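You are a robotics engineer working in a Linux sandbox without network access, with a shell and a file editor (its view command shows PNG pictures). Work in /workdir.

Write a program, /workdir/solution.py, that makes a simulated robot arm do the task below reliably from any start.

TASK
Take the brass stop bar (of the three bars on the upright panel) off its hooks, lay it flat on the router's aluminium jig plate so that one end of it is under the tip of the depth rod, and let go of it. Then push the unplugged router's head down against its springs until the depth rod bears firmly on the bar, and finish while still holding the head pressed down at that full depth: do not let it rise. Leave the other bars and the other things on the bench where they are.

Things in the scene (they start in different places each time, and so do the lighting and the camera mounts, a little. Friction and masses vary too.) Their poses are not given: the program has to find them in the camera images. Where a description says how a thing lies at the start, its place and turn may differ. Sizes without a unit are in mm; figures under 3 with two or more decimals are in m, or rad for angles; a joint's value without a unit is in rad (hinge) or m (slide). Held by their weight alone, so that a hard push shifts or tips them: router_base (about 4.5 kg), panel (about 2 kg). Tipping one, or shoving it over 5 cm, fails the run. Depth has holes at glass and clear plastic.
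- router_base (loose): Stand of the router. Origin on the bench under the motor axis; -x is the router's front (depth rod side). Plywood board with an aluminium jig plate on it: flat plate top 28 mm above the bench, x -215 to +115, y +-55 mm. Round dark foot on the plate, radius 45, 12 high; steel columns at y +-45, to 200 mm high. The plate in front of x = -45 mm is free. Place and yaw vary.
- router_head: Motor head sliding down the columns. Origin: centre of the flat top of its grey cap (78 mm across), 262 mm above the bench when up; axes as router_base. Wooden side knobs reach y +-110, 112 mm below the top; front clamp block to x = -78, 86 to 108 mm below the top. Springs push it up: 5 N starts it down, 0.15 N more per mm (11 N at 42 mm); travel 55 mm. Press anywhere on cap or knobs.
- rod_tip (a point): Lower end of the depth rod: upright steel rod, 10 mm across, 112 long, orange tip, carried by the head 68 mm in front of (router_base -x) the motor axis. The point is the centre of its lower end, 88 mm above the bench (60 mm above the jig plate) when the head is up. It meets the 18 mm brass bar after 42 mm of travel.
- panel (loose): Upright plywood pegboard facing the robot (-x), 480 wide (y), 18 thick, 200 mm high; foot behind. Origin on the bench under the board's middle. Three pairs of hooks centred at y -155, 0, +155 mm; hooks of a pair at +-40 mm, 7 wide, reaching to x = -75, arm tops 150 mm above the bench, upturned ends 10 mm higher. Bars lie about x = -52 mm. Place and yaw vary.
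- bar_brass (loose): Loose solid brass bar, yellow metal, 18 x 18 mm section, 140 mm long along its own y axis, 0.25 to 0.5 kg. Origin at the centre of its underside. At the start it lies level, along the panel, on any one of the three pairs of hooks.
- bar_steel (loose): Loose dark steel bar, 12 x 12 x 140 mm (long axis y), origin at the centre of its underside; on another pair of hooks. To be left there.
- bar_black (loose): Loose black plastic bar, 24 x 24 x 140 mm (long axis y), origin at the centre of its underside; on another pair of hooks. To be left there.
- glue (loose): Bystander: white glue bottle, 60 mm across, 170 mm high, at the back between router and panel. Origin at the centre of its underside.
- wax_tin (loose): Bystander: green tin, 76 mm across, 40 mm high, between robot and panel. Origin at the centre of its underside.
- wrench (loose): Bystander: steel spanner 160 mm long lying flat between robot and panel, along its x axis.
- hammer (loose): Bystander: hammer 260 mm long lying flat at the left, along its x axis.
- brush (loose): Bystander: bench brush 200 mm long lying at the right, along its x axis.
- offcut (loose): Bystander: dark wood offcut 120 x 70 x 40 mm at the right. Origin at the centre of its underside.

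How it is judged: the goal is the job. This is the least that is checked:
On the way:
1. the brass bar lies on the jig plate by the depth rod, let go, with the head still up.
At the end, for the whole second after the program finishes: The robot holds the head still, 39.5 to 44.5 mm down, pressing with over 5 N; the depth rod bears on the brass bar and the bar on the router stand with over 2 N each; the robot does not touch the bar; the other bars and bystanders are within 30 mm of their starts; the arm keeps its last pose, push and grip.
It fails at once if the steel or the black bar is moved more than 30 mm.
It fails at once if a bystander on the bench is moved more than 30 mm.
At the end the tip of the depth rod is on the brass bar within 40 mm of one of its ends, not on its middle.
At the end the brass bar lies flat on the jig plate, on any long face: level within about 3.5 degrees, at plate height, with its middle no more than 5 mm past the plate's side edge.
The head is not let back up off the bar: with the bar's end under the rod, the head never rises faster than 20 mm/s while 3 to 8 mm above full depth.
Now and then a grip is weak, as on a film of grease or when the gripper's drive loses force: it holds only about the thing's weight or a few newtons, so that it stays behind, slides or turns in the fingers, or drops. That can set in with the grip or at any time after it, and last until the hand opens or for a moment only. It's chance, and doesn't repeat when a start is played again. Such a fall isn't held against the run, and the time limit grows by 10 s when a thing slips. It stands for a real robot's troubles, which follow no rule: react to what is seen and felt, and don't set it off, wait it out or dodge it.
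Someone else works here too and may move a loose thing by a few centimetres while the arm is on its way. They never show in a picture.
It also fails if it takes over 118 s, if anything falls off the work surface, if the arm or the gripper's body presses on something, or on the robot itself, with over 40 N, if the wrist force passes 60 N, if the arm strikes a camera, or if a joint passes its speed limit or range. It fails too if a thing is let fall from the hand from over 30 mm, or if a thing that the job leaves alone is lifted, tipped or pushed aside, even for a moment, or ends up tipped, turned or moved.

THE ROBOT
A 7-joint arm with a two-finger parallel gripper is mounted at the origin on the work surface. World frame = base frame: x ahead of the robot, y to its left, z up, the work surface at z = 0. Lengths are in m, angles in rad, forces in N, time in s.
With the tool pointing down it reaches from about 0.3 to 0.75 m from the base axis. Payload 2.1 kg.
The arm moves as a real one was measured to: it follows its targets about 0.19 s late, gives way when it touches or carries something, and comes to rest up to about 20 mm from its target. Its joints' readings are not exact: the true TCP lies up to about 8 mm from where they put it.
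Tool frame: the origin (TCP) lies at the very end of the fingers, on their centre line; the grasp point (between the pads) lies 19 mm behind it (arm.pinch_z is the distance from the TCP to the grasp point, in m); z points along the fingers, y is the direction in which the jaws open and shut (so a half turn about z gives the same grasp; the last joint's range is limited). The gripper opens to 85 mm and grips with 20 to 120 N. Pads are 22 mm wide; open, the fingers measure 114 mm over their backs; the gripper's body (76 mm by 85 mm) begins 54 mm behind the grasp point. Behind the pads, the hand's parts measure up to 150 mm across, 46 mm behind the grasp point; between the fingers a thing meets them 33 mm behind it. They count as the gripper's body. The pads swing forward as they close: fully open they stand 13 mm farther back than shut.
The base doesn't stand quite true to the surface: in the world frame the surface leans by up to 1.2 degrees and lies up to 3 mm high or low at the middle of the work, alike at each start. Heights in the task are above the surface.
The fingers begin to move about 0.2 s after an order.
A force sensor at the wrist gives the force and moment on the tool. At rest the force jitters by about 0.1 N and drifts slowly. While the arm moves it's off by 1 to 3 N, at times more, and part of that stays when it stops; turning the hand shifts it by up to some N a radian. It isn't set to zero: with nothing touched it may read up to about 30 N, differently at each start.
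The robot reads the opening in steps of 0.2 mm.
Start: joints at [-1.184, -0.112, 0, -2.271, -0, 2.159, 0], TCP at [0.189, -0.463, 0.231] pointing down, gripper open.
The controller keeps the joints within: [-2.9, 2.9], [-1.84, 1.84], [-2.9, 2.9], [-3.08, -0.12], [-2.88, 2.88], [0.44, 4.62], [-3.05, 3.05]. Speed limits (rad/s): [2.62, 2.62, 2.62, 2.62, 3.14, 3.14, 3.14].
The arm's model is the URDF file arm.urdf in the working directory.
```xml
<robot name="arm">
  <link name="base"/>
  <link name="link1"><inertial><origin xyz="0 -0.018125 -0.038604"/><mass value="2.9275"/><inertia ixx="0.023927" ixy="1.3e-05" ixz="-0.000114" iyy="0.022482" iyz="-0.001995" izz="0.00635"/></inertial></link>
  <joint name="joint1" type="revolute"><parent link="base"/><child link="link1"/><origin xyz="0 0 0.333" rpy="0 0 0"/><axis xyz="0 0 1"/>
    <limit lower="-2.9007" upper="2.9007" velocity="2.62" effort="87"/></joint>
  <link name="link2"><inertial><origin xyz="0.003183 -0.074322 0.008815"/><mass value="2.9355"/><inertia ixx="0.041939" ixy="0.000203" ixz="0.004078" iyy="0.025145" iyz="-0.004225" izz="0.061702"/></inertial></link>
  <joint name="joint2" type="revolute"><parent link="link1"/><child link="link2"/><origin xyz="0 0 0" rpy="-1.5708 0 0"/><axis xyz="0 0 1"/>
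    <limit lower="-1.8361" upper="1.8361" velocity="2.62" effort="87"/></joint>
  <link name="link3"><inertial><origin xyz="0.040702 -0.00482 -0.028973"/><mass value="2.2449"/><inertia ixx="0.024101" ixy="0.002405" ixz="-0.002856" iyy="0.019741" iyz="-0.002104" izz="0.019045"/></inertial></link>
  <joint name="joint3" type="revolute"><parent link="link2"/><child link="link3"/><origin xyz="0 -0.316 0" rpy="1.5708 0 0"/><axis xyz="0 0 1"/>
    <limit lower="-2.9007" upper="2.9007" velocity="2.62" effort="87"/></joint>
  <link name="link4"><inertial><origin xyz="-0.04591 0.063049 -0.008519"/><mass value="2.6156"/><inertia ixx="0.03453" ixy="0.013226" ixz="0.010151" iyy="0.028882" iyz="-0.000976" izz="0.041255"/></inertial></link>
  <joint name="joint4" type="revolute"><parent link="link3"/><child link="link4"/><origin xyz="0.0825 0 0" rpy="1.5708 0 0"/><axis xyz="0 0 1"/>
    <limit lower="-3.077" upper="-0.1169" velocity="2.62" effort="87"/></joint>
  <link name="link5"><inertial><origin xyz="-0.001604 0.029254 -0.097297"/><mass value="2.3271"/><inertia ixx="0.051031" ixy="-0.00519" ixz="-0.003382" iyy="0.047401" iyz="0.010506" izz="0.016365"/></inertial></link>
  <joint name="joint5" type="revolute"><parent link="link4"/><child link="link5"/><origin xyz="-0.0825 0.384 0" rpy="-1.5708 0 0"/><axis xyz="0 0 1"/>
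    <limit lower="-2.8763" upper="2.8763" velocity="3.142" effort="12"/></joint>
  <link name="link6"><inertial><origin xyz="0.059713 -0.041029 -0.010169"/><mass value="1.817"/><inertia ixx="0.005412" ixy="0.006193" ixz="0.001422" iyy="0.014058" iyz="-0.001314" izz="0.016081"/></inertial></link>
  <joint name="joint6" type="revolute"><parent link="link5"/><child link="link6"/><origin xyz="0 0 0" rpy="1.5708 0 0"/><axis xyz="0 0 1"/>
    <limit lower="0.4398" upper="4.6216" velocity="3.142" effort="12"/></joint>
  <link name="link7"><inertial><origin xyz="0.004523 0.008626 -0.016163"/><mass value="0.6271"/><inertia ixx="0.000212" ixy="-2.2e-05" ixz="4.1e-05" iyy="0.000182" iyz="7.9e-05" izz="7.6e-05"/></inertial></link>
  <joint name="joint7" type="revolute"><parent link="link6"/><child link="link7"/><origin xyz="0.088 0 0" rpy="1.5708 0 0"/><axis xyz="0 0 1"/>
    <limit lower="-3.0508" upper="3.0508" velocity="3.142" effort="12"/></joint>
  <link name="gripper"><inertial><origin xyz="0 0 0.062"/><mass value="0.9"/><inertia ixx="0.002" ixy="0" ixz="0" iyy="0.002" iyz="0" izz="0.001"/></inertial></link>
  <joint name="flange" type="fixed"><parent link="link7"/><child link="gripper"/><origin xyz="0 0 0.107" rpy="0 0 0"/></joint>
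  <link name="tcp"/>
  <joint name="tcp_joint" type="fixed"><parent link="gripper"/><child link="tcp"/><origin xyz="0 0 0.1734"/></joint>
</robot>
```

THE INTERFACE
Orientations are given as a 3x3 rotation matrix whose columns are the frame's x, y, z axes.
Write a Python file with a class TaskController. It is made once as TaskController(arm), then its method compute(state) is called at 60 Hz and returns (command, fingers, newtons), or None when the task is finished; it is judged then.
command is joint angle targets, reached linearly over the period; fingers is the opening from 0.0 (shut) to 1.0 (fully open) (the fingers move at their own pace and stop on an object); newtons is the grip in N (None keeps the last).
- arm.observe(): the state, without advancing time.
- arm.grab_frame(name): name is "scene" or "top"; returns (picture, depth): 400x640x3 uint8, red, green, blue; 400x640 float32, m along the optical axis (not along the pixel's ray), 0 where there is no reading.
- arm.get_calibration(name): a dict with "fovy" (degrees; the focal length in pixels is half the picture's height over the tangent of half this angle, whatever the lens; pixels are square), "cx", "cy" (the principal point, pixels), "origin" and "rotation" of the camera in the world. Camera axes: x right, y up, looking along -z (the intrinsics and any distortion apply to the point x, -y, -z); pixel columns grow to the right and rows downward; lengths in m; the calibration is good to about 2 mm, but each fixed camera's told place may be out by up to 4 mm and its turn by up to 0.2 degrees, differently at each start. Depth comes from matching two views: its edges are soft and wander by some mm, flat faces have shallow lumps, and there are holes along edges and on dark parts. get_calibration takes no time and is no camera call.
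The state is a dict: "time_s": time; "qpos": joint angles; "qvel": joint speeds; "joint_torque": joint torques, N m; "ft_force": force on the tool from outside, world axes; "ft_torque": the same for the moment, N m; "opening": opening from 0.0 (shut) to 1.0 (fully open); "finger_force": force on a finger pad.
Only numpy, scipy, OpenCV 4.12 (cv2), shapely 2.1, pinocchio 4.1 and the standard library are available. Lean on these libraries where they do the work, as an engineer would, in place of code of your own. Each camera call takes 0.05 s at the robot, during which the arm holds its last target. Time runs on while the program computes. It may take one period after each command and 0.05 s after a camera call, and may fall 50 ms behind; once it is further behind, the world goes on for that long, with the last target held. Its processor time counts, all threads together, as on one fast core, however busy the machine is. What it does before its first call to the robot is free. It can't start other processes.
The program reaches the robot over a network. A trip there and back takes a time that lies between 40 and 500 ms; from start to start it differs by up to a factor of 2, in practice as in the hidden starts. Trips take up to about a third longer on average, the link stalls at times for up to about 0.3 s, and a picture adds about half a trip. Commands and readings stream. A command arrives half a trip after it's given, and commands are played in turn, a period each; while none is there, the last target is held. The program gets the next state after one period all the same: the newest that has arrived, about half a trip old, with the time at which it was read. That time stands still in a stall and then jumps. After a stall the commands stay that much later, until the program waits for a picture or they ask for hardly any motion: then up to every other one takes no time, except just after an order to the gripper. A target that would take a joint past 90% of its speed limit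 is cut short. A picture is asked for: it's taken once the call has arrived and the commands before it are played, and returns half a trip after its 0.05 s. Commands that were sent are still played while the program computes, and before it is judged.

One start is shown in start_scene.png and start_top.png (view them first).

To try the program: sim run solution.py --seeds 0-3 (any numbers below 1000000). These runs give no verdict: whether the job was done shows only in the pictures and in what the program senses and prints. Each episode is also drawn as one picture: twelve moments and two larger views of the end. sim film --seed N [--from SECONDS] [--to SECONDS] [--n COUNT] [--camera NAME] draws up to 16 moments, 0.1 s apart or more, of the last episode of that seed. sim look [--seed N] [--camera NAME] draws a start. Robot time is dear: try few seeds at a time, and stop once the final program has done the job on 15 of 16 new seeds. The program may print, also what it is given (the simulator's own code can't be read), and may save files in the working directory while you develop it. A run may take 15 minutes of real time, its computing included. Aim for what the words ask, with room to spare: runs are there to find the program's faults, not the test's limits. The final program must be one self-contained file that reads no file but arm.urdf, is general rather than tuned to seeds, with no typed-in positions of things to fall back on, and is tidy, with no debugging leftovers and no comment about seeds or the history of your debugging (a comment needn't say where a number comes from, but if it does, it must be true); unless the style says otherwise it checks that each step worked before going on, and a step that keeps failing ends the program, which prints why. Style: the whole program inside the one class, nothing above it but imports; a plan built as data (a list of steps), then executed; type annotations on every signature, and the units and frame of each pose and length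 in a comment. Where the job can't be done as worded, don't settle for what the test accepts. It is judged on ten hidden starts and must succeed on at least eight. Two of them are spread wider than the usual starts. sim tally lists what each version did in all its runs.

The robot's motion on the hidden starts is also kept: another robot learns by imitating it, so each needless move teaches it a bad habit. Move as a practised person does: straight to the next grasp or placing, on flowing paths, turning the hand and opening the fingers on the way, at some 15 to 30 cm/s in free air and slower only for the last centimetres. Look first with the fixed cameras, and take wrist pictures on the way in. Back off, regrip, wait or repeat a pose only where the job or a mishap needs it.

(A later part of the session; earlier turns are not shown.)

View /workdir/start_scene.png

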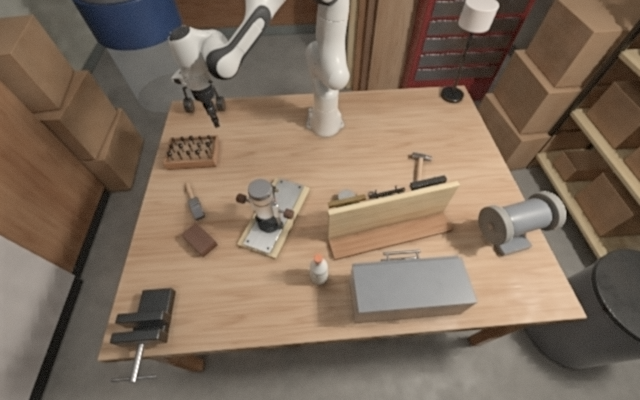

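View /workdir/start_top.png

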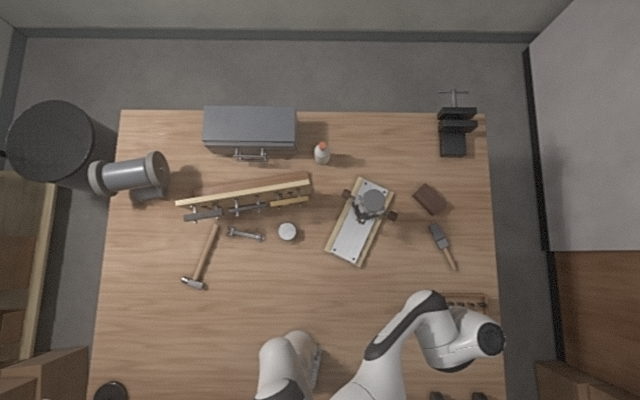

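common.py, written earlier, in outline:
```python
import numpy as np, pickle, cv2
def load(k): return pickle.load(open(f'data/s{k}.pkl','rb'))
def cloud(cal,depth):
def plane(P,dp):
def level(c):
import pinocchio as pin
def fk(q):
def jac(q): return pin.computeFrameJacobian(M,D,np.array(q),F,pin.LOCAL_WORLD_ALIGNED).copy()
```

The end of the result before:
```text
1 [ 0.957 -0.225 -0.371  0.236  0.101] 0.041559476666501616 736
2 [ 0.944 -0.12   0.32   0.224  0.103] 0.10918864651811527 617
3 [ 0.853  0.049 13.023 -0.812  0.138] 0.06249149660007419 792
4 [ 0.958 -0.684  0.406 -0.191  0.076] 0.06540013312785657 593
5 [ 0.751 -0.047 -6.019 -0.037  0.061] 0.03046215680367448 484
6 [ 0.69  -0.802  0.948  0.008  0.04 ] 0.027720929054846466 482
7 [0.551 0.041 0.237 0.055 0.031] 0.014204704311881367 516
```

```bash
cd /workdir; cat > solution.py <<'E'
from itertools import product
from typing import Any, Callable, Generator, NamedTuple

import cv2
import numpy as np
import pinocchio as pin
from scipy.interpolate import BSpline
from scipy.ndimage import gaussian_filter1d, map_coordinates
from scipy.optimize import least_squares
from scipy.spatial import cKDTree


class TaskController:
    """Lays the brass bar under the router's depth rod, then presses the head down onto it.

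    Units are m, rad, s, N and kg throughout. Poses (pin.SE3) and points are in the BENCH frame
    unless a comment names another. The bench frame is the world frame levelled to the surface as
    the scene camera sees it (z = 0 on the surface). The hand is measured by that camera too, so
    errors of its calibration and of the joint readings cancel.

    Other frames: ROUTER and PANEL as in the task; TOOL at the TCP, z along the fingers, y across
    the jaws; BAR at the brass bar's centre, x along it toward the end meant for the rod, z up.
    """

    Action = Generator[None, None, str | None]  # yields once per period; returns a fault or None

    class Step(NamedTuple):
        name: str
        action: Callable[[], Generator]
        fallback: str  # the step to go on from when this one fails
        tries: int  # failures that end the program

    class View(NamedTuple):
        rgb: np.ndarray  # H x W x 3, float
        points: np.ndarray  # H x W x 3, bench frame; NaN without depth
        camera: pin.SE3  # bench frame
        focal: float  # pixels
        centre: np.ndarray  # principal point (column, row), pixels
        cloud: np.ndarray  # N x 3, bench frame: what stands on the bench, without the robot
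        colours: np.ndarray  # N x 3, of the cloud

    PERIOD = 1 / 60  # s

    # Things: lengths in m, in each thing's own frame.
    BAR_LENGTH, BAR_SIDE = 0.140, 0.018
    PLATE_X, PLATE_HALF_WIDTH, PLATE_TOP = (-0.215, 0.115), 0.055, 0.028
    CAP_TOP, CAP_RADIUS, FOOT_RADIUS, ROD_X = 0.262, 0.039, 0.045, -0.068
    PANEL_TOP, PANEL_HALF_THICKNESS, PANEL_HALF_WIDTH, HOOK_TOP = 0.200, 0.009, 0.240, 0.150
    STROKE = 0.042  # m of head travel until the rod meets the bar
    SPRING_PRELOAD, SPRING_RATE = 5.0, 150.0  # N, N/m
    # Boxes to keep clear of, as (low corner, high corner): m, router frame and panel frame.
    ROUTER_BOXES = np.array([[[-0.220, -0.080, 0.0], [0.120, 0.080, 0.018]],
                             [[-0.215, -0.055, 0.0], [0.115, 0.055, 0.028]],
                             [[-0.045, -0.055, 0.0], [0.045, 0.055, 0.262]],
                             [[-0.020, -0.110, 0.130], [0.020, 0.110, 0.170]],
                             [[-0.078, -0.020, 0.088], [0.0, 0.020, 0.200]]])
    PANEL_BOXES = np.array([[[-0.009, -0.240, 0.0], [0.009, 0.240, 0.200]],
                            [[-0.075, -0.235, 0.140], [0.0, 0.235, 0.175]],
                            [[0.0, -0.240, 0.0], [0.090, 0.240, 0.018]]])

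    # Hand: lengths in m, tool frame.
    FULL_OPENING, FLANGE_BACK = 0.085, 0.1734
    WRIST_RADIUS, BODY_RADIUS, RIM_BACK = 0.0425, 0.0365, 0.1775
    TIP_DEPTH = 0.007  # fingertips beyond the bar's centre line
    GRIP, LIGHT_GRIP = 70.0, 20.0  # N
    HOOK_ROLL = 0.33  # rad; the hand leans away from the board so that its knuckles clear it

    # The arm's servo, fitted to recorded motion: springs and dampers at the joints (N m/rad,
    # N m s/rad) and at the flange (N/m and N m/rad, likewise per speed), and what resists them.
    JOINT_STIFFNESS = np.array([40.0, 30.0, 50.0, 25.0, 35.0, 25.0, 10.0])
    JOINT_DAMPING = np.array([5.0, 6.5, 6.2, 5.5, 3.3, 2.5, 1.1])
    FLANGE_STIFFNESS = np.repeat([400.0, 15.0], 3)
    FLANGE_DAMPING = np.repeat([38.0, 2.0], 3)
    FRICTION = np.array([0.95, 0.95, 0.85, 0.96, 0.75, 0.70, 0.55])  # N m
    TORQUE_BIAS = np.array([-0.22, -0.30, 0.0, -0.10, -0.05, -0.20, 0.03])  # N m
    UNMODELLED_WEIGHT, BAR_WEIGHT = 2.65, 3.7  # N
    JOINT_MARGIN = 0.04  # rad kept from the ends of each joint's range

    CRUISE, CREEP, ACCELERATION = 0.28, 0.06, 0.6  # m/s, m/s, m/s^2
    TURN_RADIUS = 0.22  # m of path that a radian of turning the hand is timed as

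    def __init__(self, arm: Any) -> None:
        self.model = pin.buildModelFromUrdf("arm.urdf")
        self.data = self.model.createData()
        self.tcp_id = self.model.getFrameId("tcp")
        self.flange_id = self.model.getFrameId("gripper")
        self.plan = [
            self.Step("survey", self._survey, "stand aside", 4),
            self.Step("reach", self._reach, "survey", 4),
            self.Step("grasp", self._grasp, "reach", 5),
            self.Step("carry", self._carry, "survey", 5),
            self.Step("lay", self._lay, "survey", 4),
            self.Step("go to cap", self._go_to_cap, "stand aside", 3),
            self.Step("press", self._press, "stand aside", 3),
        ]
        self.detours = [self.Step("stand aside", self._stand_aside, "survey", 2)]

        self.arm = arm
        self.state = arm.observe()
        self.joints = np.array(self.state["qpos"])  # rad; where the arm is meant to be
        self.home_joints = self.joints.copy()
        self.command = self.joints.copy()  # rad; servo target that holds it there
        self.slide = np.zeros(7)  # -1..1: the way each joint last worked against its friction
        self.load = 0.0  # N pulling the hand down (a push on something is negative)
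        self.opening = self.FULL_OPENING  # m, as ordered
        self.grip = self.GRIP

        self.levelling: dict[str, pin.SE3] = {}  # per camera: bench frame from its world frame
        self.base = pin.SE3.Identity()  # the arm's base, shifted to put the TCP where it is seen
        self.router: pin.SE3 | None = None
        self.panel: pin.SE3 | None = None
        self.bar: pin.SE3 | None = None
        self.first_cloud: cKDTree | None = None  # the bench before anything was touched
        self.clutter: cKDTree | None = None  # the bystanders
        self.hold = pin.SE3.Identity()  # the tool, bar frame
        self.pitch = 0.0  # rad; how far the bar has turned in the fingers
        self.free_force = np.zeros(3)  # wrist reading with an empty hand, world axes
        self.runner = self._execute()

    def compute(self, state: dict) -> tuple[np.ndarray, float, float] | None:
        self.state = state
        try:
            next(self.runner)
        except StopIteration:
            return None
        return self.command, self.opening / self.FULL_OPENING, self.grip

    def _execute(self) -> Generator:
        """Runs the plan. A failed step goes to its fallback; a detour leads back to the start."""
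        steps = {step.name: step for step in self.plan + self.detours}
        order = [step.name for step in self.plan]
        following = dict(zip(order, order[1:] + [None]))
        failures = dict.fromkeys(steps, 0)
        name = order[0]
        while name is not None:
            step = steps[name]
            fault = yield from step.action()
            if fault is None:
                name = following.get(name, order[0])
                continue
            failures[name] += 1
            print(f"{self.state['time_s']:.1f} s, {name}: {fault}")
            if failures[name] >= step.tries:
                print(f"Giving up: '{name}' failed {step.tries} times.")
                return
            name = step.fallback
        print("Done: the head is held down with the rod on the bar.")

    # ------------------------------------------------------------------ steps

    def _survey(self) -> Action:
        """Finds router, panel and bar with both cameras."""
        if self.first_cloud is not None:
            yield from self._settle()
        scene, top = self._look("scene"), self._look("top")
        self._update_fixtures(scene)
        if self.router is None or self.panel is None:
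            return "the router or the panel is not in view"
        if self.first_cloud is None:
            top = self._align_top_camera(top)
        cloud = np.vstack([scene.cloud, top.cloud])
        if self.first_cloud is None:
            self.first_cloud = cKDTree(cloud)
        self.bar = self._find_bar(top)
        if self.bar is None:
            self.bar = self._find_bar(scene)
        if self.bar is None:
            return "the brass bar is not in view"
        loose = (self._fixture_distance(cloud) > 0.015) & (self._bar_distance(cloud) > 0.015)
        self.clutter = cKDTree(cloud[loose & (cloud[:, 2] > 0.010)])
        return None

    def _stand_aside(self) -> Action:
        """Takes the arm out of the cameras' way."""
        yield from self._travel(self._tool_pose(self.home_joints), leave=np.array([0, 0, 0.06]))
        return None

    def _reach(self) -> Action:
        """Brings the open hand just short of the bar, and looks again from there."""
        if not self._choose_grasp():
            return "there is no room to grasp the bar"
        grasp = self.bar * self.hold
        back = -grasp.rotation[:, 2]
        hover = self._shifted(grasp, 0.06 * back)
        self.opening = 0.044 if self._on_hooks(self.bar) else 0.050
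        yield from self._travel(hover, leave=np.array([0, 0, 0.03]), enter=0.05 * back)

        view = self._look("scene")
        self._register_hand(view)
        self.free_force = np.array(self.state["ft_force"])
        on_panel = self.panel.actInv(self.bar)
        self._update_fixtures(view)
        if self._on_hooks(self.bar):
            self.bar = self.panel * on_panel
        seen = self._find_bar(view)
        if seen is None:
            return "the bar is no longer on its hooks" if self._on_hooks(self.bar) else None
        if np.linalg.norm(seen.translation - self.bar.translation) > 0.010:
            self.bar = seen
            if not self._choose_grasp():
                return "there is no room to grasp the bar"
        return None

    def _grasp(self) -> Action:
        """Goes down over the bar and closes the fingers on it."""
        grasp = self.bar * self.hold
        back = -grasp.rotation[:, 2]
        opening = self.opening
        clear = yield from self._glide(grasp, [grasp.translation + 0.04 * back] * 2, slow_end=0.02,
                                       stop=lambda: self._contact_force() > 9.0)
        if clear:
            self.opening, self.grip = 0.0, self.GRIP
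            yield from self._await_fingers()
            if self._holding():
                return None
        fault = (f"the fingers closed to {1000 * self._width():.0f} mm" if clear
                 else "the hand met something on its way to the bar")
        self.opening = opening
        yield from self._await_fingers()
        self._anchor()
        yield from self._glide(self._shifted(self._tool_pose(self.joints), 0.06 * back))
        return fault

    def _carry(self) -> Action:
        """Takes the bar to the front of the router, and looks at router, hand and bar."""
        self.load = self.BAR_WEIGHT
        target = self._bar_on_plate(back=0.055, up=0.085) * self.hold
        enter = self.router.rotation @ np.array([-0.01, 0.0, 0.05])
        yield from self._travel(target, leave=np.array([0, 0, 0.07]), enter=enter,
                                stop=lambda: not self._holding())
        if self._holding():
            view = self._look("scene")
        if not self._holding():
            self.load = 0.0
            return "the bar slipped out of the fingers"
        self._register_hand(view)
        self._update_fixtures(view)
        self.pitch = self._pitch_in_hand(view)
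        return None

    def _lay(self) -> Action:
        """Slides the bar in under the rod, just above the plate, sets it down and lets go."""
        turned = abs(self.pitch) > 0.17
        # A bar that has turned in the fingers is pressed flat short of the rod and taken anew.
        seat = self._bar_on_plate(back=0.035 if turned else 0.0, up=0.0)
        goal = self._shifted(seat * self.hold, np.array([0, 0, -0.002]))
        if turned:
            self.grip = self.LIGHT_GRIP
            via = [goal.translation + np.array([0, 0, 0.05])]
        else:
            via = [(self._bar_on_plate(back, up) * self.hold).translation
                   for back, up in ((0.040, 0.006), (0.004, 0.005))]
        yield from self._glide(goal, via, slow_end=0.06 if turned else 0.025,
                               stop=lambda: not self._holding())
        yield from self._settle(load=0.0)
        held = self._holding()
        self.bar = self._tool_pose(self.state["qpos"]) * self.hold.inverse()
        error = seat.actInv(self.bar.translation)
        if held and error[2] > 0.012 and not turned:
            yield from self._glide(self._shifted(goal, np.array([0, 0, -0.010])), speed=self.CREEP)
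        self.opening = 0.042
        yield from self._await_fingers()
        if not held:
            fault = "the bar slipped out of the fingers"
        elif turned:
            fault = "the bar had turned in the fingers"
        elif abs(error[0]) > 0.012 or abs(error[1]) > 0.006 or error[2] > 0.008:
            fault = f"the bar came down {np.round(1000 * error)} mm from its place"
        else:
            return None
        away = self.router.rotation @ np.array([-0.03, 0.0, 0.13])
        tool = self._tool_pose(self.joints)
        yield from self._glide(self._shifted(tool, away), [tool.translation + [0, 0, 0.06]])
        return fault

    def _go_to_cap(self) -> Action:
        """Rises past the rod to just above the cap, shutting the fingers, and looks again."""
        start = self._tool_pose(self.joints).translation
        x = self.router.actInv(start)[0]
        via = [self.router.act(np.array(point)) for point in
               ([x - 0.008, 0.0, 0.13], [x - 0.005, 0.0, 0.335], [-0.005, 0.0, 0.335])]

        def shut_when_clear() -> bool:
            if self._tool_pose(self.state["qpos"]).translation[2] > start[2] + 0.04:
                self.opening = 0.0
            return False

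        yield from self._glide(self._on_cap(-0.028), via, stop=shut_when_clear)
        view = self._look("scene")
        self._register_hand(view)
        self._update_fixtures(view)
        self.free_force = np.array(self.state["ft_force"])
        seen = self._find_bar(view)
        if seen is not None:
            rod = seen.actInv(self.router.act(np.array([self.ROD_X, 0.0, seen.translation[2]])))
            if abs(rod[1]) > 0.018 or abs(rod[0]) > self.BAR_LENGTH / 2 + 0.012:
                return "the bar does not lie under the rod"
        return None

    def _press(self) -> Action:
        """Pushes the head down until the rod bears on the bar, and stays there."""
        bearing = 9.0  # N wanted between rod and bar
        spring = self.SPRING_PRELOAD + self.SPRING_RATE * self.STROKE

        def push(tool: pin.SE3) -> float:
            depth = self._on_cap(0.0).translation[2] - tool.translation[2]
            return -np.interp(depth, [-0.002, 0.003, self.STROKE], [0, self.SPRING_PRELOAD, spring])

        yield from self._glide(self._on_cap(self.STROKE), [self._on_cap(-0.015).translation] * 2,
                               speed=self.CREEP, load_at=push,
                               stop=lambda: self._contact_force() > 35.0)
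        yield from self._settle(load=-(spring + bearing), ramp=0.7)
        tool = self._tool_pose(self.state["qpos"])
        depth = self._on_cap(0.0).translation[2] - tool.translation[2]
        force = self.state["ft_force"][2] - self.free_force[2]
        if abs(depth - self.STROKE) < 0.007 and force > spring + 0.5 * bearing:
            return None
        yield from self._settle(load=-spring, ramp=1.5)
        yield from self._glide(self._on_cap(0.025), speed=0.008, load_at=push)
        yield from self._glide(self._on_cap(-0.03), speed=self.CREEP, load_at=push)
        return f"the head stood {1000 * depth:.0f} mm down under {force:.0f} N: not on the bar"

    # ------------------------------------------------------------------ poses and grasps

    @staticmethod
    def _pose(position: Any, yaw: float = 0.0, pitch: float = 0.0, roll: float = 0.0) -> pin.SE3:
        return pin.SE3(pin.rpy.rpyToMatrix(roll, pitch, yaw), np.array(position, dtype=float))

    @staticmethod
    def _shifted(pose: pin.SE3, shift: np.ndarray) -> pin.SE3:
        return pin.SE3(pose.rotation, pose.translation + shift)

    @staticmethod
    def _local(pose: pin.SE3, points: np.ndarray) -> np.ndarray:
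        """Bench points in the frame of the pose."""
        return (points - pose.translation) @ pose.rotation

    @staticmethod
    def _placed(pose: pin.SE3, points: np.ndarray) -> np.ndarray:
        """Points given in the frame of the pose, in the bench frame."""
        return points @ pose.rotation.T + pose.translation

    @staticmethod
    def _yaw(pose: pin.SE3) -> float:
        return float(np.arctan2(pose.rotation[1, 0], pose.rotation[0, 0]))

    def _bar_on_plate(self, back: float, up: float) -> pin.SE3:
        """The bar with its end at the router's foot, but drawn back and raised by so many m."""
        x = -self.FOOT_RADIUS - 0.005 - self.BAR_LENGTH / 2
        return self.router * self._pose([x - back, 0.0, self.PLATE_TOP + self.BAR_SIDE / 2 + up])

    def _on_cap(self, depth: float) -> pin.SE3:
        """The shut hand holding the head so many m down; it leans when the router is far off."""
        lean = float(np.clip(3.0 * (np.hypot(*self.router.translation[:2]) - 0.68), 0.0, 0.35))
        edge = 0.011 * np.sin(lean)  # m that the fingertips' low edge lies below the TCP
        return self.router * self._pose([0, 0, self.CAP_TOP + edge - depth], 0.0, -lean, np.pi)

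    def _on_hooks(self, bar: pin.SE3) -> bool:
        return bool(bar.translation[2] > self.HOOK_TOP - 0.02)

    def _choose_grasp(self) -> bool:
        """Sets the hold, and which end of the bar goes first; False if no grasp has room."""
        # At the router the hand must stand back from the clamp block: it leans back, or, where
        # the arm is too folded for that, holds the bar behind its middle.
        room = float(np.clip((np.hypot(*self.router.translation[:2]) - 0.48) / 0.08, 0.0, 1.0))
        lean, offset = 0.14 * room, 0.013 * (1.0 - room)
        hooked = self._on_hooks(self.bar)
        best = np.inf
        for bar in (self.bar, self.bar * self._pose([0, 0, 0], np.pi)):
            if hooked:
                side = np.sign(bar.rotation[:, 1] @ self.panel.rotation[:, 0])
                options = [(side * self.HOOK_ROLL, 0.0)]
            else:
                options = product((0.0, 0.3, -0.3, 0.6, -0.6), (0.0, 0.02, 0.04))
            for roll, extra in options:
                turn = self._pose([-offset - extra, 0, 0], roll=roll)
                hold = turn * self._pose([0, 0, 0], 0.0, -lean, np.pi)
                depth = self.TIP_DEPTH - (0.002 if hooked else 0.035 * abs(roll) / 2)
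                hold = hold * self._pose([0, 0, depth])
                grasp = bar * hold
                bearing = np.arctan2(grasp.translation[1], grasp.translation[0])
                twist = abs((self._yaw(grasp) - bearing + np.pi) % (2 * np.pi) - np.pi)
                cost = 0.1 * twist + abs(roll) + 10.0 * extra
                if twist > 2.7 or cost > best:
                    continue
                if not hooked:
                    way_in = [grasp * self._pose([0, 0, -back]) for back in (0.0, 0.03, 0.07)]
                    clearance = self._clearance(way_in, self._hand_spheres(0.050, False)).min()
                    joints = self._solve(self.joints, grasp, 30)
                    miss = pin.log6(self._tool_pose(joints).actInv(grasp)).vector
                    cost += 100.0 * max(0.006 - clearance, 0.0) + 10.0 * np.linalg.norm(miss)
                if cost < best:
                    best, choice = cost, (bar, hold)
        if best > 3.5:
            return False
        self.bar, self.hold = choice
        return True

    # ------------------------------------------------------------------ sensing

    def _width(self) -> float:
        return self.state["opening"] * self.FULL_OPENING

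    def _holding(self) -> bool:
        return self.opening == 0.0 and 0.013 < self._width() < 0.029

    def _contact_force(self) -> float:
        return float(np.linalg.norm(self.state["ft_force"] - self.free_force))

    def _tool_pose(self, joints: np.ndarray) -> pin.SE3:
        pin.framesForwardKinematics(self.model, self.data, np.asarray(joints))
        return self.base * self.data.oMf[self.tcp_id]

    # ------------------------------------------------------------------ vision

    def _look(self, name: str) -> View:
        rgb, depth = self.arm.grab_frame(name)
        self.state = self.arm.observe()
        calibration = self.arm.get_calibration(name)
        focal = depth.shape[0] / 2 / np.tan(np.radians(calibration["fovy"]) / 2)
        centre = np.array([calibration["cx"], calibration["cy"]])
        rows, columns = np.indices(depth.shape, dtype=np.float32)
        rays = np.dstack([(columns - centre[0]) / focal, (centre[1] - rows) / focal,
                          -np.ones_like(rows)])
        points = rays * np.where(depth > 0, depth, np.nan)[..., None]  # camera frame
        camera = pin.SE3(np.array(calibration["rotation"]), np.array(calibration["origin"]))
        if name not in self.levelling:
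            self.levelling[name] = self._level(self._placed(camera, points[::3, ::3].reshape(-1, 3)))
            if name == "scene":
                self.base = self.levelling[name].copy()
        camera = self.levelling[name] * camera
        points = self._placed(camera, points.reshape(-1, 3)).reshape(rays.shape)

        x, y, z = np.moveaxis(points, -1, 0)
        standing = (z > 0.007) & (z < 0.30) & (x > 0.10) & (x * x + y * y < 0.90 ** 2)
        cloud, colours = points[standing], rgb[standing].astype(float)
        keep = ~self._on_robot(cloud)
        return self.View(rgb.astype(np.float32), points, camera, focal, centre,
                         cloud[keep], colours[keep])

    def _level(self, points: np.ndarray) -> pin.SE3:
        """The transform that lays the surface among these world points onto z = 0."""
        x, y, z = points.T
        points = points[(x > 0.2) & (x < 0.85) & (abs(y) < 0.55) & (abs(z) < 0.035)]
        basis = np.c_[points[:, :2], np.ones(len(points))]
        inliers = np.ones(len(points), dtype=bool)
        for band in (0.012, 0.007, 0.004, 0.004, 0.004):
            plane = np.linalg.lstsq(basis[inliers], points[inliers, 2], rcond=None)[0]
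            inliers = abs(basis @ plane - points[:, 2]) < band
        return self._pose([0, 0, plane[2]], 0.0, -plane[0], plane[1]).inverse()

    def _align_top_camera(self, top: View) -> View:
        """Shifts the top camera's frame so that it sees the router where the scene camera does."""
        router = self._find_router(top)
        if router is None:
            return top
        shift = self.router.translation - router.translation
        self.levelling["top"] = self._shifted(self.levelling["top"], shift)
        return top._replace(points=top.points + shift, cloud=top.cloud + shift,
                            camera=self._shifted(top.camera, shift))

    def _on_robot(self, points: np.ndarray) -> np.ndarray:
        local = self._local(self._tool_pose(self.state["qpos"]), points)
        back = -local[:, 2]
        found = (back > -0.012) & (np.hypot(local[:, 0], local[:, 1])
                                   < np.clip(0.02 + self._width() / 2 + back, 0.0, 0.11))
        chain = [self.base.translation] + [self.base.act(self.data.oMi[joint].translation)
                                           for joint in (2, 4, 6, 7)]
        for start, end in zip(chain, chain[1:]):
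            link = end - start
            share = np.clip((points - start) @ link / (link @ link), 0.0, 1.0)
            found |= np.linalg.norm(points - start - share[:, None] * link, axis=1) < 0.12
        return found

    def _sample(self, view: View, image: np.ndarray, points: np.ndarray) -> np.ndarray:
        """The image's values where the bench points appear in it."""
        x, y, z = np.moveaxis(self._local(view.camera, points), -1, 0)
        pixels = [view.centre[1] + view.focal * y / z, view.centre[0] - view.focal * x / z]
        return map_coordinates(image, pixels, order=1, mode="nearest")

    def _edge_offsets(self, view: View, image: np.ndarray, points: np.ndarray, normals: np.ndarray,
                      reach: float) -> tuple[np.ndarray, np.ndarray]:
        """How far (m) along each normal the image rises most steeply, and by how much it rises."""
        steps = np.linspace(-reach, reach, 25)
        profile = self._sample(view, image, points[:, None] + steps[:, None] * normals[:, None])
        slope = gaussian_filter1d(profile, 1.5, axis=1, order=1)
        weight = np.maximum(slope - 0.5 * slope.max(axis=1, keepdims=True), 0.0) + 1e-9
        return weight @ steps / weight.sum(axis=1), profile[:, -1] - profile[:, 0]

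    def _update_fixtures(self, view: View) -> None:
        router, panel = self._find_router(view), self._find_panel(view)
        self.router = self.router if router is None else router
        self.panel = self.panel if panel is None else panel

    def _find_router(self, view: View) -> pin.SE3 | None:
        """Roughly by the cap and the plate's height, then finely by the plate's grey outline."""
        cloud = view.cloud
        tops = cloud[abs(cloud[:, 2] - self.CAP_TOP) < 0.008, :2]
        if len(tops) < 40:
            return None
        crowding = cKDTree(tops).query_ball_point(tops[::3], self.CAP_RADIUS, return_length=True)
        centre = tops[::3][crowding.argmax()]
        centre = tops[np.linalg.norm(tops - centre, axis=1) < 1.4 * self.CAP_RADIUS].mean(axis=0)

        flat = cloud[abs(cloud[:, 2] - self.PLATE_TOP) < 0.006, :2] - centre
        flat = flat[np.linalg.norm(flat, axis=1) < 0.23]
        yaws = np.arctan2(centre[1], centre[0]) + np.arange(-1.4, 1.4, 0.015)
        if self.router is not None:
            yaws = self._yaw(self.router) + np.arange(-0.3, 0.3, 0.015)
        along, across = flat @ [np.cos(yaws), np.sin(yaws)], flat @ [-np.sin(yaws), np.cos(yaws)]
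        support = ((abs(across) < self.PLATE_HALF_WIDTH) & (along < self.PLATE_X[1])).sum(axis=0)
        if support.max() < 150:
            return None
        router = self._pose([*centre, 0.0], yaws[gaussian_filter1d(1.0 * support, 2).argmax()])

        outline = np.array(  # x, y and outward normal, router frame
            [[x, side * self.PLATE_HALF_WIDTH, 0, side] for side in (-1, 1)
             for x in np.arange(self.PLATE_X[0] + 0.015, self.PLATE_X[1] - 0.01, 0.006)]
            + [[x, y, np.sign(x), 0] for x in self.PLATE_X for y in np.arange(-0.042, 0.043, 0.006)])
        normals = np.c_[outline[:, 2:], np.zeros(len(outline))]
        facing = normals @ router.actInv(view.camera.translation) > 0.1
        edge = np.c_[outline[:, :2], self.PLATE_TOP - 0.005 * facing]
        jacobian = np.c_[normals[:, :2], np.cross(edge, normals)[:, 2]]
        warmth = view.rgb[..., 0] - view.rgb[..., 2]
        hidden = cv2.dilate((~(view.points[..., 2] < 0.04)).astype(np.float32), np.ones((5, 5)))
        hidden = np.where(cv2.blur((view.points[..., 2] > 0.04).astype(np.float32), (9, 9)) > 0,
                          hidden, 0.0)
        for reach in (0.022, 0.014, 0.012):
            points = self._placed(router, edge)
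            offset, rise = self._edge_offsets(view, warmth, points, normals @ router.rotation.T, reach)
            good = (rise > 8.0) & (self._sample(view, hidden, points) == 0)
            if good.sum() < 25:
                return None
            move = least_squares(lambda m: np.r_[jacobian[good] @ m - offset[good], 0.1 * m[:2]],
                                 np.zeros(3), loss="cauchy", f_scale=0.0015).x
            router = router * self._pose([move[0], move[1], 0.0], move[2])
        return router

    def _find_panel(self, view: View) -> pin.SE3 | None:
        """The longest straight edge at the panel's height, refined on the board's faces."""
        cloud = view.cloud
        tops = cloud[abs(cloud[:, 2] - self.PANEL_TOP) < 0.010, :2]
        if len(tops) < 100:
            return None
        yaws = np.arange(-1.3, 1.3, 0.02)
        ranges = tops @ [np.cos(yaws), np.sin(yaws)]
        votes = np.array([np.histogram(column, 400, (-1.0, 1.0))[0] for column in ranges.T])
        votes = cv2.blur(votes.astype(np.float32), (5, 1))
        row, column = np.unravel_index(votes.argmax(), votes.shape)
        yaw, distance = yaws[row], -1.0 + 0.005 * (column + 0.5)
        panel = self._pose([0, 0, 0], yaw) * self._pose([distance, 0, 0])
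        for _ in range(2):
            local = self._local(panel, cloud)
            local = local[(abs(local[:, 0]) < 0.020) & (local[:, 2] > 0.06)]
            ridge = np.sort(local[abs(local[:, 2] - self.PANEL_TOP) < 0.015, 1])
            ridge = max(np.split(ridge, np.flatnonzero(np.diff(ridge) > 0.03) + 1), key=len)
            if len(ridge) < 100 or abs(np.ptp(ridge) - 2 * self.PANEL_HALF_WIDTH) > 0.04:
                return None
            middle = np.percentile(ridge, [2, 98]).mean()
            x, y, z = (local[abs(local[:, 1] - middle) < 0.22][::3] - [0, middle, 0]).T

            def off_surface(move: np.ndarray) -> np.ndarray:
                beside = abs(x - move[0] + move[1] * y) - self.PANEL_HALF_THICKNESS
                return np.maximum(beside, z - self.PANEL_TOP)

            move = least_squares(off_surface, np.zeros(2), loss="soft_l1", f_scale=0.002).x
            panel = panel * self._pose([move[0], middle, 0.0], move[1])
        return panel

    @staticmethod
    def _yellowness(colours: np.ndarray) -> np.ndarray:
        return (colours[..., 1] - colours[..., 2]) / (colours.sum(axis=-1) + 10.0)

    def _find_bar(self, view: View) -> pin.SE3 | None:
        """A yellow strip of the bar's size: on the hooks, or lying where nothing lay at first."""
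        bench = self._yellowness(view.rgb[::4, ::4][abs(view.points[::4, ::4, 2]) < 0.005])
        yellow = self._yellowness(view.colours) / np.median(bench)
        x, y, z = self._local(self.panel, view.cloud).T
        hooked = ((abs(x + 0.055) < 0.028) & (abs(y) < self.PANEL_HALF_WIDTH + 0.04)
                  & (abs(z - self.HOOK_TOP - 0.016) < 0.016))
        new = (z < 0.09) & (yellow > 0.9)
        new[new] = ((self.first_cloud.query(view.cloud[new], distance_upper_bound=0.02)[0] > 0.007)
                    & (self._fixture_distance(view.cloud[new]) > 0.007))
        dark = view.colours.sum(axis=1) < 0.6 * view.colours[hooked | new].sum(axis=1).max(initial=0)
        keep = (hooked & (yellow > np.where(dark, 1.05, 0.9))) | new
        points, yellow = view.cloud[keep], yellow[keep]

        cells = np.round((points[:, :2] + 1.0) / 0.004).astype(int)
        grid = np.zeros((500, 500), np.uint8)
        grid[cells[:, 0], cells[:, 1]] = 1
        labels = cv2.connectedComponents(cv2.dilate(grid, np.ones((2, 2))))[1][tuple(cells.T)]
        best, found = np.inf, None
        for label in np.flatnonzero(np.bincount(labels) > 40):
            bar, misfit = self._fit_bar(view, points[labels == label])
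            misfit += 5.0 * max(1.35 - np.median(yellow[labels == label]), 0.0)
            if misfit < min(best, 2.0):
                best, found = misfit, bar
        return found

    def _fit_bar(self, view: View, points: np.ndarray) -> tuple[pin.SE3, float]:
        """The bar's pose from points on it, and a misfit that is under 1 for a good match."""
        core = points
        for _ in range(3):
            centre = core.mean(axis=0)
            axis = np.linalg.svd(core - centre, full_matrices=False)[2][0]
            pitch = -np.arcsin(axis[2]) if abs(axis[2]) > 0.07 else 0.0
            bar = self._pose(centre, np.arctan2(axis[1], axis[0]), pitch)
            local = self._local(bar, points)
            near = (abs(local[:, 1]) < 0.014) & (local[:, 2] > np.percentile(local[:, 2], 75) - 0.008)
            if near.sum() < 20:
                return bar, np.inf
            core = points[near]
        ends = np.percentile(local[near, 0], [1, 99])
        top = np.percentile(local[near, 2], 70)
        bar = bar * self._pose([ends.mean(), local[near, 1].mean(), top - self.BAR_SIDE / 2])
        if pitch == 0.0:
            rests = np.array([0.0, self.PLATE_TOP, self.HOOK_TOP]) + self.BAR_SIDE / 2
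            rise = min(rests - bar.translation[2], key=abs)
            bar = self._shifted(bar, np.array([0, 0, rise if abs(rise) < 0.006 else 0.0]))
        too_wide = np.mean(abs(local[:, 1]) > 0.018)
        return bar, abs(np.ptp(ends) - self.BAR_LENGTH) / 0.015 + 5.0 * too_wide

    def _register_hand(self, view: View) -> None:
        """Corrects the TCP by where the camera sees the white wrist and the black hand below it."""
        self._anchor()
        tool = self._tool_pose(self.joints)
        brightness = view.rgb.mean(axis=2)
        shift = np.zeros(3)  # tool frame
        eye = tool.actInv(view.camera.translation)
        front = np.arctan2(eye[1], eye[0])
        local = self._local(tool, view.points[view.points[..., 2] > tool.translation[2] + 0.1])
        local = local[(local[:, 2] < -0.222) & (local[:, 2] > -0.29)]
        local = local[abs(np.hypot(local[:, 0], local[:, 1]) - self.WRIST_RADIUS) < 0.018]
        if len(local) < 60:
            return

        def around(angles: np.ndarray) -> np.ndarray:
            return np.c_[np.cos(angles), np.sin(angles), np.zeros(len(angles))]

        flanks = around(front + np.repeat([-np.pi / 2, np.pi / 2], 6))
        flank_points = self.BODY_RADIUS * flanks - np.outer(np.tile(np.linspace(0.128, 0.148, 6), 2),
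                                                            [0, 0, 1])
        angles = front + np.linspace(-0.9, 0.9, 19)
        rim = around(angles[np.cos(angles - np.pi / 4) < 0.72])  # the wrist has a lug at 45 degrees
        rim_points = self.WRIST_RADIUS * rim - [0, 0, self.RIM_BACK]
        normals = np.vstack([flanks, np.tile([0.0, 0.0, -1.0], (len(rim), 1))])
        edge = np.vstack([flank_points, rim_points])
        # An edge's offset in the picture answers to a shift across both the edge and the sight line.
        tangents = np.vstack([np.tile([0, 0, 1.0], (len(flanks), 1)), np.cross(rim, [0, 0, 1.0])])
        response = np.cross(tangents, eye - edge)
        response /= (response * normals).sum(axis=1, keepdims=True)
        for reach in (0.016, 0.009):
            offset, rise = self._edge_offsets(view, brightness, self._placed(tool, edge + shift),
                                              normals @ tool.rotation.T, reach)
            good, wanted = rise > 20.0, offset + response @ shift

            def misses(move: np.ndarray) -> np.ndarray:
                wrist = np.linalg.norm(local[:, :2] - move[:2], axis=1) - self.WRIST_RADIUS
                return np.r_[0.3 * wrist, (response @ move - wanted)[good], 0.2 * move]

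            shift = least_squares(misses, shift, loss="cauchy", f_scale=0.001).x
        if np.linalg.norm(shift) < 0.025:
            self.base = self._shifted(self.base, tool.rotation @ shift)

    def _pitch_in_hand(self, view: View) -> float:
        """How far (rad) the held bar has turned about the jaws' axis; positive is nose down."""
        tool = self._tool_pose(self.joints)
        pivot = tool * self._pose([0, 0, -self.TIP_DEPTH])
        bar = pin.SE3((tool * self.hold.inverse()).rotation, pivot.translation)
        near = np.linalg.norm(view.points - bar.translation, axis=2) < 0.085
        yellow = self._yellowness(view.rgb[near]) > 0.055
        points = view.points[near][yellow]
        points = points[abs(self._local(tool, points)[:, 0]) > 0.02]
        x, y, z = self._local(bar, points).T
        pitches = np.arange(-1.2, 1.21, 0.04)
        above = np.outer(x, np.sin(pitches)) + np.outer(z, np.cos(pitches)) - 0.006
        support = np.exp(-0.5 * (above[abs(y) < 0.012] / 0.004) ** 2).sum(axis=0)
        return float(pitches[support.argmax()]) if support.max() > 12 else 0.0

    # ------------------------------------------------------------------ clearance

    def _box_distance(self, pose: pin.SE3, boxes: np.ndarray, points: np.ndarray) -> np.ndarray:
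        local = self._local(pose, points)[:, None]
        outside = np.maximum(boxes[:, 0] - local, local - boxes[:, 1])
        inside = np.minimum(outside.max(axis=2), 0.0)
        return (np.linalg.norm(np.maximum(outside, 0.0), axis=2) + inside).min(axis=1)

    def _fixture_distance(self, points: np.ndarray) -> np.ndarray:
        return np.minimum(self._box_distance(self.router, self.ROUTER_BOXES, points),
                          self._box_distance(self.panel, self.PANEL_BOXES, points))

    def _bar_distance(self, points: np.ndarray) -> np.ndarray:
        half = np.array([self.BAR_LENGTH, self.BAR_SIDE, self.BAR_SIDE]) / 2
        return self._box_distance(self.bar, np.array([[-half, half]]), points)

    def _hand_spheres(self, width: float, with_bar: bool) -> np.ndarray:
        """Rows of centre (tool frame) and radius that cover wrist, hand and, if held, the bar."""
        spheres = [[0, 0, -0.09, 0.035], [0, 0, -0.14, 0.042], [0, 0, -0.20, 0.048],
                   [0, 0, -0.27, 0.050], [0.045, 0.045, -0.20, 0.035]]
        for side in (-1, 1):
            spheres += [[0, side * (width / 2 + 0.004), -0.012, 0.010],
                        [0, side * (width / 2 + 0.008), -0.032, 0.013],
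                        [0, side * (width / 2 + 0.017), -0.055, 0.018],
                        [0, side * 0.045, -0.09, 0.024]]
        if with_bar:
            spheres += [[*self.hold.actInv(np.array([x, 0, 0])), 0.013]
                        for x in np.linspace(-0.06, 0.06, 7)]
        return np.array(spheres)

    def _clearance(self, poses: list[pin.SE3], spheres: np.ndarray) -> np.ndarray:
        """The gap (m) between the spheres and the nearest thing, at each pose of the tool."""
        centres = np.vstack([self._placed(pose, spheres[:, :3]) for pose in poses])
        gaps = self._fixture_distance(centres)
        if self.clutter is not None:
            gaps = np.minimum(gaps, self.clutter.query(centres, k=[4], distance_upper_bound=0.1)[0][:, 0])
        return (gaps.reshape(len(poses), -1) - spheres[:, 3]).min(axis=1)

    # ------------------------------------------------------------------ motion

    def _curve(self, goal: pin.SE3, via: list, count: int) -> Callable[[np.ndarray], list[pin.SE3]]:
        """Tool poses by share of length, from here to the goal, rounding off the via points."""
        start = self._tool_pose(self.joints)
        corners = np.array([start.translation, *via, goal.translation])
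        degree = min(2, len(corners) - 1)
        knots = np.r_[[0] * degree, np.linspace(0, 1, len(corners) - degree + 1), [1] * degree]
        spline = BSpline(knots, corners, degree)
        grid = np.linspace(0, 1, count)
        arc = np.r_[0, np.cumsum(np.linalg.norm(np.diff(spline(grid), axis=0), axis=1) + 1e-9)]

        # Yaw is taken relative to the bearing from the base, so the last joint never winds up.
        def angles(pose: pin.SE3) -> np.ndarray:
            roll, pitch, yaw = pin.rpy.matrixToRpy(pose.rotation @ np.diag([1.0, -1.0, -1.0]))
            bearing = np.arctan2(pose.translation[1], pose.translation[0])
            return np.array([bearing + (yaw - bearing + np.pi) % (2 * np.pi) - np.pi, pitch, roll + np.pi])

        first, last = angles(start), angles(goal)
        steady = min(0.03 / arc[-1], 0.2)  # share at each end in which the hand does not turn

        def poses(shares: np.ndarray) -> list[pin.SE3]:
            turn = np.clip((shares - steady) / (1 - 2 * steady), 0.0, 1.0)
            turn = turn * turn * (3 - 2 * turn)
            points = spline(np.interp(shares * arc[-1], arc, grid))
            return [self._pose(p, *(first + t * (last - first))) for p, t in zip(points, turn)]

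        return poses

    def _travel(self, goal: pin.SE3, leave: np.ndarray, enter: np.ndarray | None = None,
                stop: Callable[[], bool] | None = None) -> Generator[None, None, bool]:
        """Glides by the shortest of several arcs that keeps clear, leaving and entering as told."""
        start = self._tool_pose(self.joints).translation
        first = start + leave
        last = goal.translation + (leave if enter is None else enter)
        if np.linalg.norm(goal.translation - start) < 0.04:
            return (yield from self._glide(goal, stop=stop))
        spheres = self._hand_spheres(max(self._width(), self.opening), self._holding())
        middle = (first + last) / 2
        outward = np.r_[middle[:2], 0.0] / np.hypot(*middle[:2])
        best = np.inf
        for rise, inward in ((0, 0), (0.04, 0), (0, 0.06), (0.04, 0.06), (0.09, 0), (0.09, 0.1),
                             (0.16, 0), (0.16, 0.1), (0.26, 0)):
            radius = max(middle @ outward - inward, 0.33)
            top = radius * outward + [0, 0, middle[2] + rise]
            via = [first + [0, 0, 0.5 * rise], top, last + [0, 0, 0.5 * rise]]
            poses = self._curve(goal, via, 60)(np.linspace(0, 1, 30))
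            points = np.array([pose.translation for pose in poses])
            from_ends = np.minimum(np.linalg.norm(points - start, axis=1),
                                   np.linalg.norm(points - goal.translation, axis=1))
            gaps = self._clearance(poses, spheres)
            wanted = np.minimum(0.045, min(gaps[0], gaps[-1]) + 0.4 * from_ends - 0.008)
            shortfall = max((wanted - gaps).max(), 0.0)
            if shortfall < best:
                best, route = shortfall, via
            if shortfall == 0.0:
                break
        return (yield from self._glide(goal, route, stop=stop))

    def _glide(self, goal: pin.SE3, via: list | tuple = (), speed: float = CRUISE,
               slow_end: float = 0.0, load_at: Callable[[pin.SE3], float] | None = None,
               stop: Callable[[], bool] | None = None) -> Generator[None, None, bool]:
        """Moves the tool smoothly to the goal, creeping over the last slow_end m.

        Returns False if stop() cut the move short; the arm then brakes along its path.
        """
        curve = self._curve(goal, list(via), 200)
        shares = np.linspace(0, 1, 80)
        poses = curve(shares)
        legs = np.diff([pose.translation for pose in poses], axis=0)
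        lengths = np.linalg.norm(legs, axis=1) + 1e-9
        turns = [np.linalg.norm(pin.log3(a.rotation.T @ b.rotation)) for a, b in zip(poses, poses[1:])]
        spans = np.maximum(lengths, self.TURN_RADIUS * np.array(turns))
        bends = np.linalg.norm(np.diff(legs / lengths[:, None], axis=0), axis=1) / lengths[1:]
        pace = np.r_[0.0, np.minimum(speed, np.sqrt(1.5 * self.ACCELERATION / (bends + 1e-6))), 0.0]
        creeping = (1 - shares) * lengths.sum() < slow_end
        pace[creeping] = np.minimum(pace[creeping], self.CREEP)
        for i, span in enumerate(spans):
            pace[i + 1] = min(pace[i + 1], np.sqrt(pace[i] ** 2 + 2 * self.ACCELERATION * span))
        for i, span in reversed(list(enumerate(spans))):
            pace[i] = min(pace[i], np.sqrt(pace[i + 1] ** 2 + 2 * self.ACCELERATION * span))
        times = np.r_[0, np.cumsum(2 * spans / (pace[1:] + pace[:-1]))]

        knots = [self.joints]
        for pose in poses[1:]:
            knots.append(self._solve(knots[-1], pose, 2))
        loads = [self.load if load_at is None else load_at(pose) for pose in poses]
        ticks = np.arange(-0.08, times[-1] + 0.12, self.PERIOD)
        track = np.array([np.interp(ticks, times, column) for column in np.c_[knots, loads].T]).T
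        track = gaussian_filter1d(track, 2.5, axis=0, mode="nearest")
        rates = np.gradient(track[:, :7], self.PERIOD, axis=0)
        accelerations = np.gradient(rates, self.PERIOD, axis=0)

        tick, tempo, stopped = 0.0, 1.0, False
        while tick < len(track) - 1 and tempo > 0.0:
            stopped = stopped or (stop is not None and stop())
            tempo -= 0.06 * stopped
            tick = min(tick + max(tempo, 0.0), len(track) - 1)
            i = min(int(tick), len(track) - 2)
            row = track[i] + (tick - i) * (track[i + 1] - track[i])
            self.joints, self.load = row[:7], row[7]
            self._servo(max(tempo, 0.0) * rates[i], max(tempo, 0.0) * accelerations[i])
            yield
        for _ in range(4):
            self._servo()
            yield
        return not stopped

    def _solve(self, joints: np.ndarray, pose: pin.SE3, rounds: int) -> np.ndarray:
        """Inverse kinematics with the elbow's swivel (joint 3) left as it is; position comes first."""
        low = self.model.lowerPositionLimit + self.JOINT_MARGIN
        high = self.model.upperPositionLimit - self.JOINT_MARGIN
        weights = np.repeat([1.0, 0.1], 3)
        for _ in range(rounds):
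            error = self._tool_pose(joints).actInv(pose)
            error = weights * np.r_[error.translation, pin.log3(error.rotation)]
            jacobian = weights[:, None] * pin.computeFrameJacobian(
                self.model, self.data, joints, self.tcp_id, pin.LOCAL)
            jacobian[:, 2] = 0.0
            for _ in range(2):
                step = np.linalg.solve(jacobian.T @ jacobian + 2e-5 * np.eye(7), jacobian.T @ error)
                blocked = ((joints <= low) & (step < 0)) | ((joints >= high) & (step > 0))
                if not blocked.any():
                    break
                jacobian[:, blocked] = 0.0
            joints = np.clip(joints + step * min(1.0, 0.3 / (abs(step).max() + 1e-9)), low, high)
        return joints

    def _servo(self, rates: np.ndarray = np.zeros(7), accelerations: np.ndarray = np.zeros(7)) -> None:
        """Offsets the target so that the servo's springs supply what the wanted motion takes."""
        jacobian = pin.computeFrameJacobian(self.model, self.data, self.joints, self.flange_id,
                                            pin.LOCAL_WORLD_ALIGNED)
        at_tcp = pin.computeFrameJacobian(self.model, self.data, self.joints, self.tcp_id,
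                                          pin.LOCAL_WORLD_ALIGNED)
        self.slide += (np.sign(rates) - self.slide) * np.minimum(abs(rates) / 0.03, 0.35)
        torque = (pin.crba(self.model, self.data, self.joints) @ accelerations
                  + self.JOINT_DAMPING * rates + jacobian.T @ (self.FLANGE_DAMPING * (jacobian @ rates))
                  + self.FRICTION * self.slide + self.TORQUE_BIAS
                  + jacobian[2] * self.UNMODELLED_WEIGHT + at_tcp[2] * self.load)
        stiffness = np.diag(self.JOINT_STIFFNESS) + jacobian.T * self.FLANGE_STIFFNESS @ jacobian
        target = self.joints + np.linalg.solve(stiffness, torque)
        target = np.clip(target, self.model.lowerPositionLimit + 0.01, self.model.upperPositionLimit - 0.01)
        limit = 0.75 * self.model.velocityLimit * self.PERIOD
        self.command = self.command + np.clip(target - self.command, -limit, limit)

    def _anchor(self) -> None:
        """Plans the next move from where the arm has really come to rest."""
        self.joints = np.array(self.state["qpos"])

    def _settle(self, load: float | None = None, ramp: float = 0.15) -> Generator:
        """Changes the load over ramp seconds, then waits until the readings show the arm at rest."""
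        for self.load in np.linspace(self.load, self.load if load is None else load,
                                     round(ramp / self.PERIOD)):
            self._servo()
            yield
        still = 0
        for _ in range(120):
            still = still + 1 if abs(self.state["qvel"]).max() < 0.012 else 0
            if still >= 6:
                return
            yield

    def _await_fingers(self) -> Generator:
        """Waits until the fingers have obeyed the last order and stopped."""
        start = last = self._width()
        still = 0
        for _ in range(120):
            yield
            width = self._width()
            if self.opening > 0.0 and abs(width - self.opening) < 0.008:
                return
            still = still + 1 if abs(width - start) > 0.003 and abs(width - last) < 0.0003 else 0
            last = width
            if still >= 8:
                return
E
cat > offline.py <<'E'
from common import *
import time, importlib, solution
np.set_printoptions(suppress=True,precision=1,linewidth=170)
class Fake:
    def __init__(s,d,i=0): s.d=d; s.i=i
    def observe(s): return s.d['st']
    def get_calibration(s,n): return s.d[n+'_cal']
    def grab_frame(s,n): return s.d[n][s.i]
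def f(p): return 'None' if p is None else '%7.1f %7.1f %6.1f %6.2f'%(*(p.translation*1000),np.degrees(solution.TaskController._yaw(p)))
if __name__=='__main__':
  for k in range(8):
   for i in (0,1):
    c=solution.TaskController(Fake(load(k),i)); t=time.process_time()
    try: next(c._survey())
    except StopIteration as e: r=e.value
    t=time.process_time()-t
    top,sc=c._look('top'),c._look('scene'); pt=c._find_panel(top); bs=c._find_bar(sc)
    rel=lambda a,b: None if a is None or b is None else a.actInv(b)
    print(k,r,'%.2f'%t,'R',f(c.router),'|%5.2f'%np.degrees(c._yaw(rel(c.router,c._find_router(top)))),'P t-s',f(rel(c.panel,pt)),'| bar top',f(rel(pt,c.bar)),'| sc',f(rel(c.panel,bs)))
E
python3 offline.py
```

```text
0 None 0.71 R   546.5  -398.9    0.0 -34.14 | 0.22 P t-s     4.3     3.5    0.0  -0.15 | bar top   -51.5    -6.0  159.0  88.91 | sc None
0 None 0.58 R   546.6  -398.8    0.0 -34.20 | 0.16 P t-s     4.5    -0.3    0.0  -0.10 | bar top   -50.9    -3.0  159.0  89.31 | sc None
1 None 0.53 R   502.3  -138.2    0.0  -4.41 | 0.28 P t-s     2.8    -5.3    0.0   0.35 | bar top   -52.9   157.8  159.0 -88.02 | sc   -36.6  -156.8  159.0  92.09
1 None 0.49 R   502.4  -138.1    0.0  -4.40 | 0.18 P t-s     2.9    -5.1    0.0   0.23 | bar top   -51.0   157.6  159.0 -90.06 | sc   -43.7  -154.3  159.0  92.05
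2 None 0.55 R   504.2  -261.8    0.0 -32.07 | 0.68 P t-s     6.0    -2.5    0.0  -0.59 | bar top   -50.6   155.4  159.0 -87.33 | sc   -39.1  -154.7  159.0  89.77
2 None 0.53 R   504.0  -261.9    0.0 -32.05 | 0.72 P t-s     6.3    -3.6    0.0  -0.25 | bar top   -49.8   158.2  159.0 -89.20 | sc   -40.9  -154.2  159.0  89.12
3 None 0.53 R   546.3  -269.5    0.0 -16.20 | 0.30 P t-s     5.6    -4.3    0.0  -0.25 | bar top   -51.4   160.3  159.0 -91.42 | sc   -38.0  -159.0  159.0  87.97
3 None 0.54 R   546.3  -269.3    0.0 -16.18 | 0.19 P t-s     3.2     0.8    0.0  -0.30 | bar top   -50.9   157.8  159.0 -88.62 | sc   -44.0   157.0  159.0  90.79
4 None 0.49 R   569.5  -369.3    0.0 -32.09 | 0.16 P t-s     8.5    -9.2    0.0  -0.14 | bar top   -52.5  -146.5  159.0 -87.02 | sc   -43.0    -2.2  159.0  89.98
4 None 0.50 R   569.1  -369.1    0.0 -32.15 | 0.85 P t-s     8.0    -6.6    0.0  -0.16 | bar top   -53.2  -151.2  159.0 -87.79 | sc   -35.7   155.1  166.7  90.75
5 None 0.53 R   668.0  -248.3    0.0 -25.60 | 0.06 P t-s     5.0    -5.2    0.0  -0.11 | bar top   -54.6     6.3  159.0  90.12 | sc   -50.6     6.6  159.0 -90.65
5 None 0.52 R   668.0  -248.2    0.0 -25.52 | 0.14 P t-s     4.2    -5.1    0.0  -0.46 | bar top   -54.2     8.8  159.0  89.90 | sc   -49.8     7.9  159.0 -90.38
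6 None 0.53 R   512.9  -338.6    0.0 -22.80 | 0.75 P t-s     2.1    -0.2    0.0   0.15 | bar top   -53.1   154.2  159.0  92.03 | sc   -37.1  -152.7  159.0 -89.54
6 None 0.51 R   512.9  -338.8    0.0 -22.82 | 0.62 P t-s     1.7    -0.5    0.0   0.26 | bar top   -51.5   151.8  159.0  92.02 | sc   -36.2  -157.6  159.0 -91.34
7 None 0.55 R   564.8  -312.8    0.0 -27.53 | 0.57 P t-s     2.1    -7.0    0.0   0.27 | bar top   -49.6   160.3  159.0 -91.09 | sc   -46.0   151.0  159.0  89.72
7 None 0.52 R   564.8  -313.0    0.0 -27.57 | 0.71 P t-s     1.7    -8.2    0.0  -0.14 | bar top   -49.0   157.1  159.0 -91.93 | sc   -43.6   150.0  159.0  89.51
```

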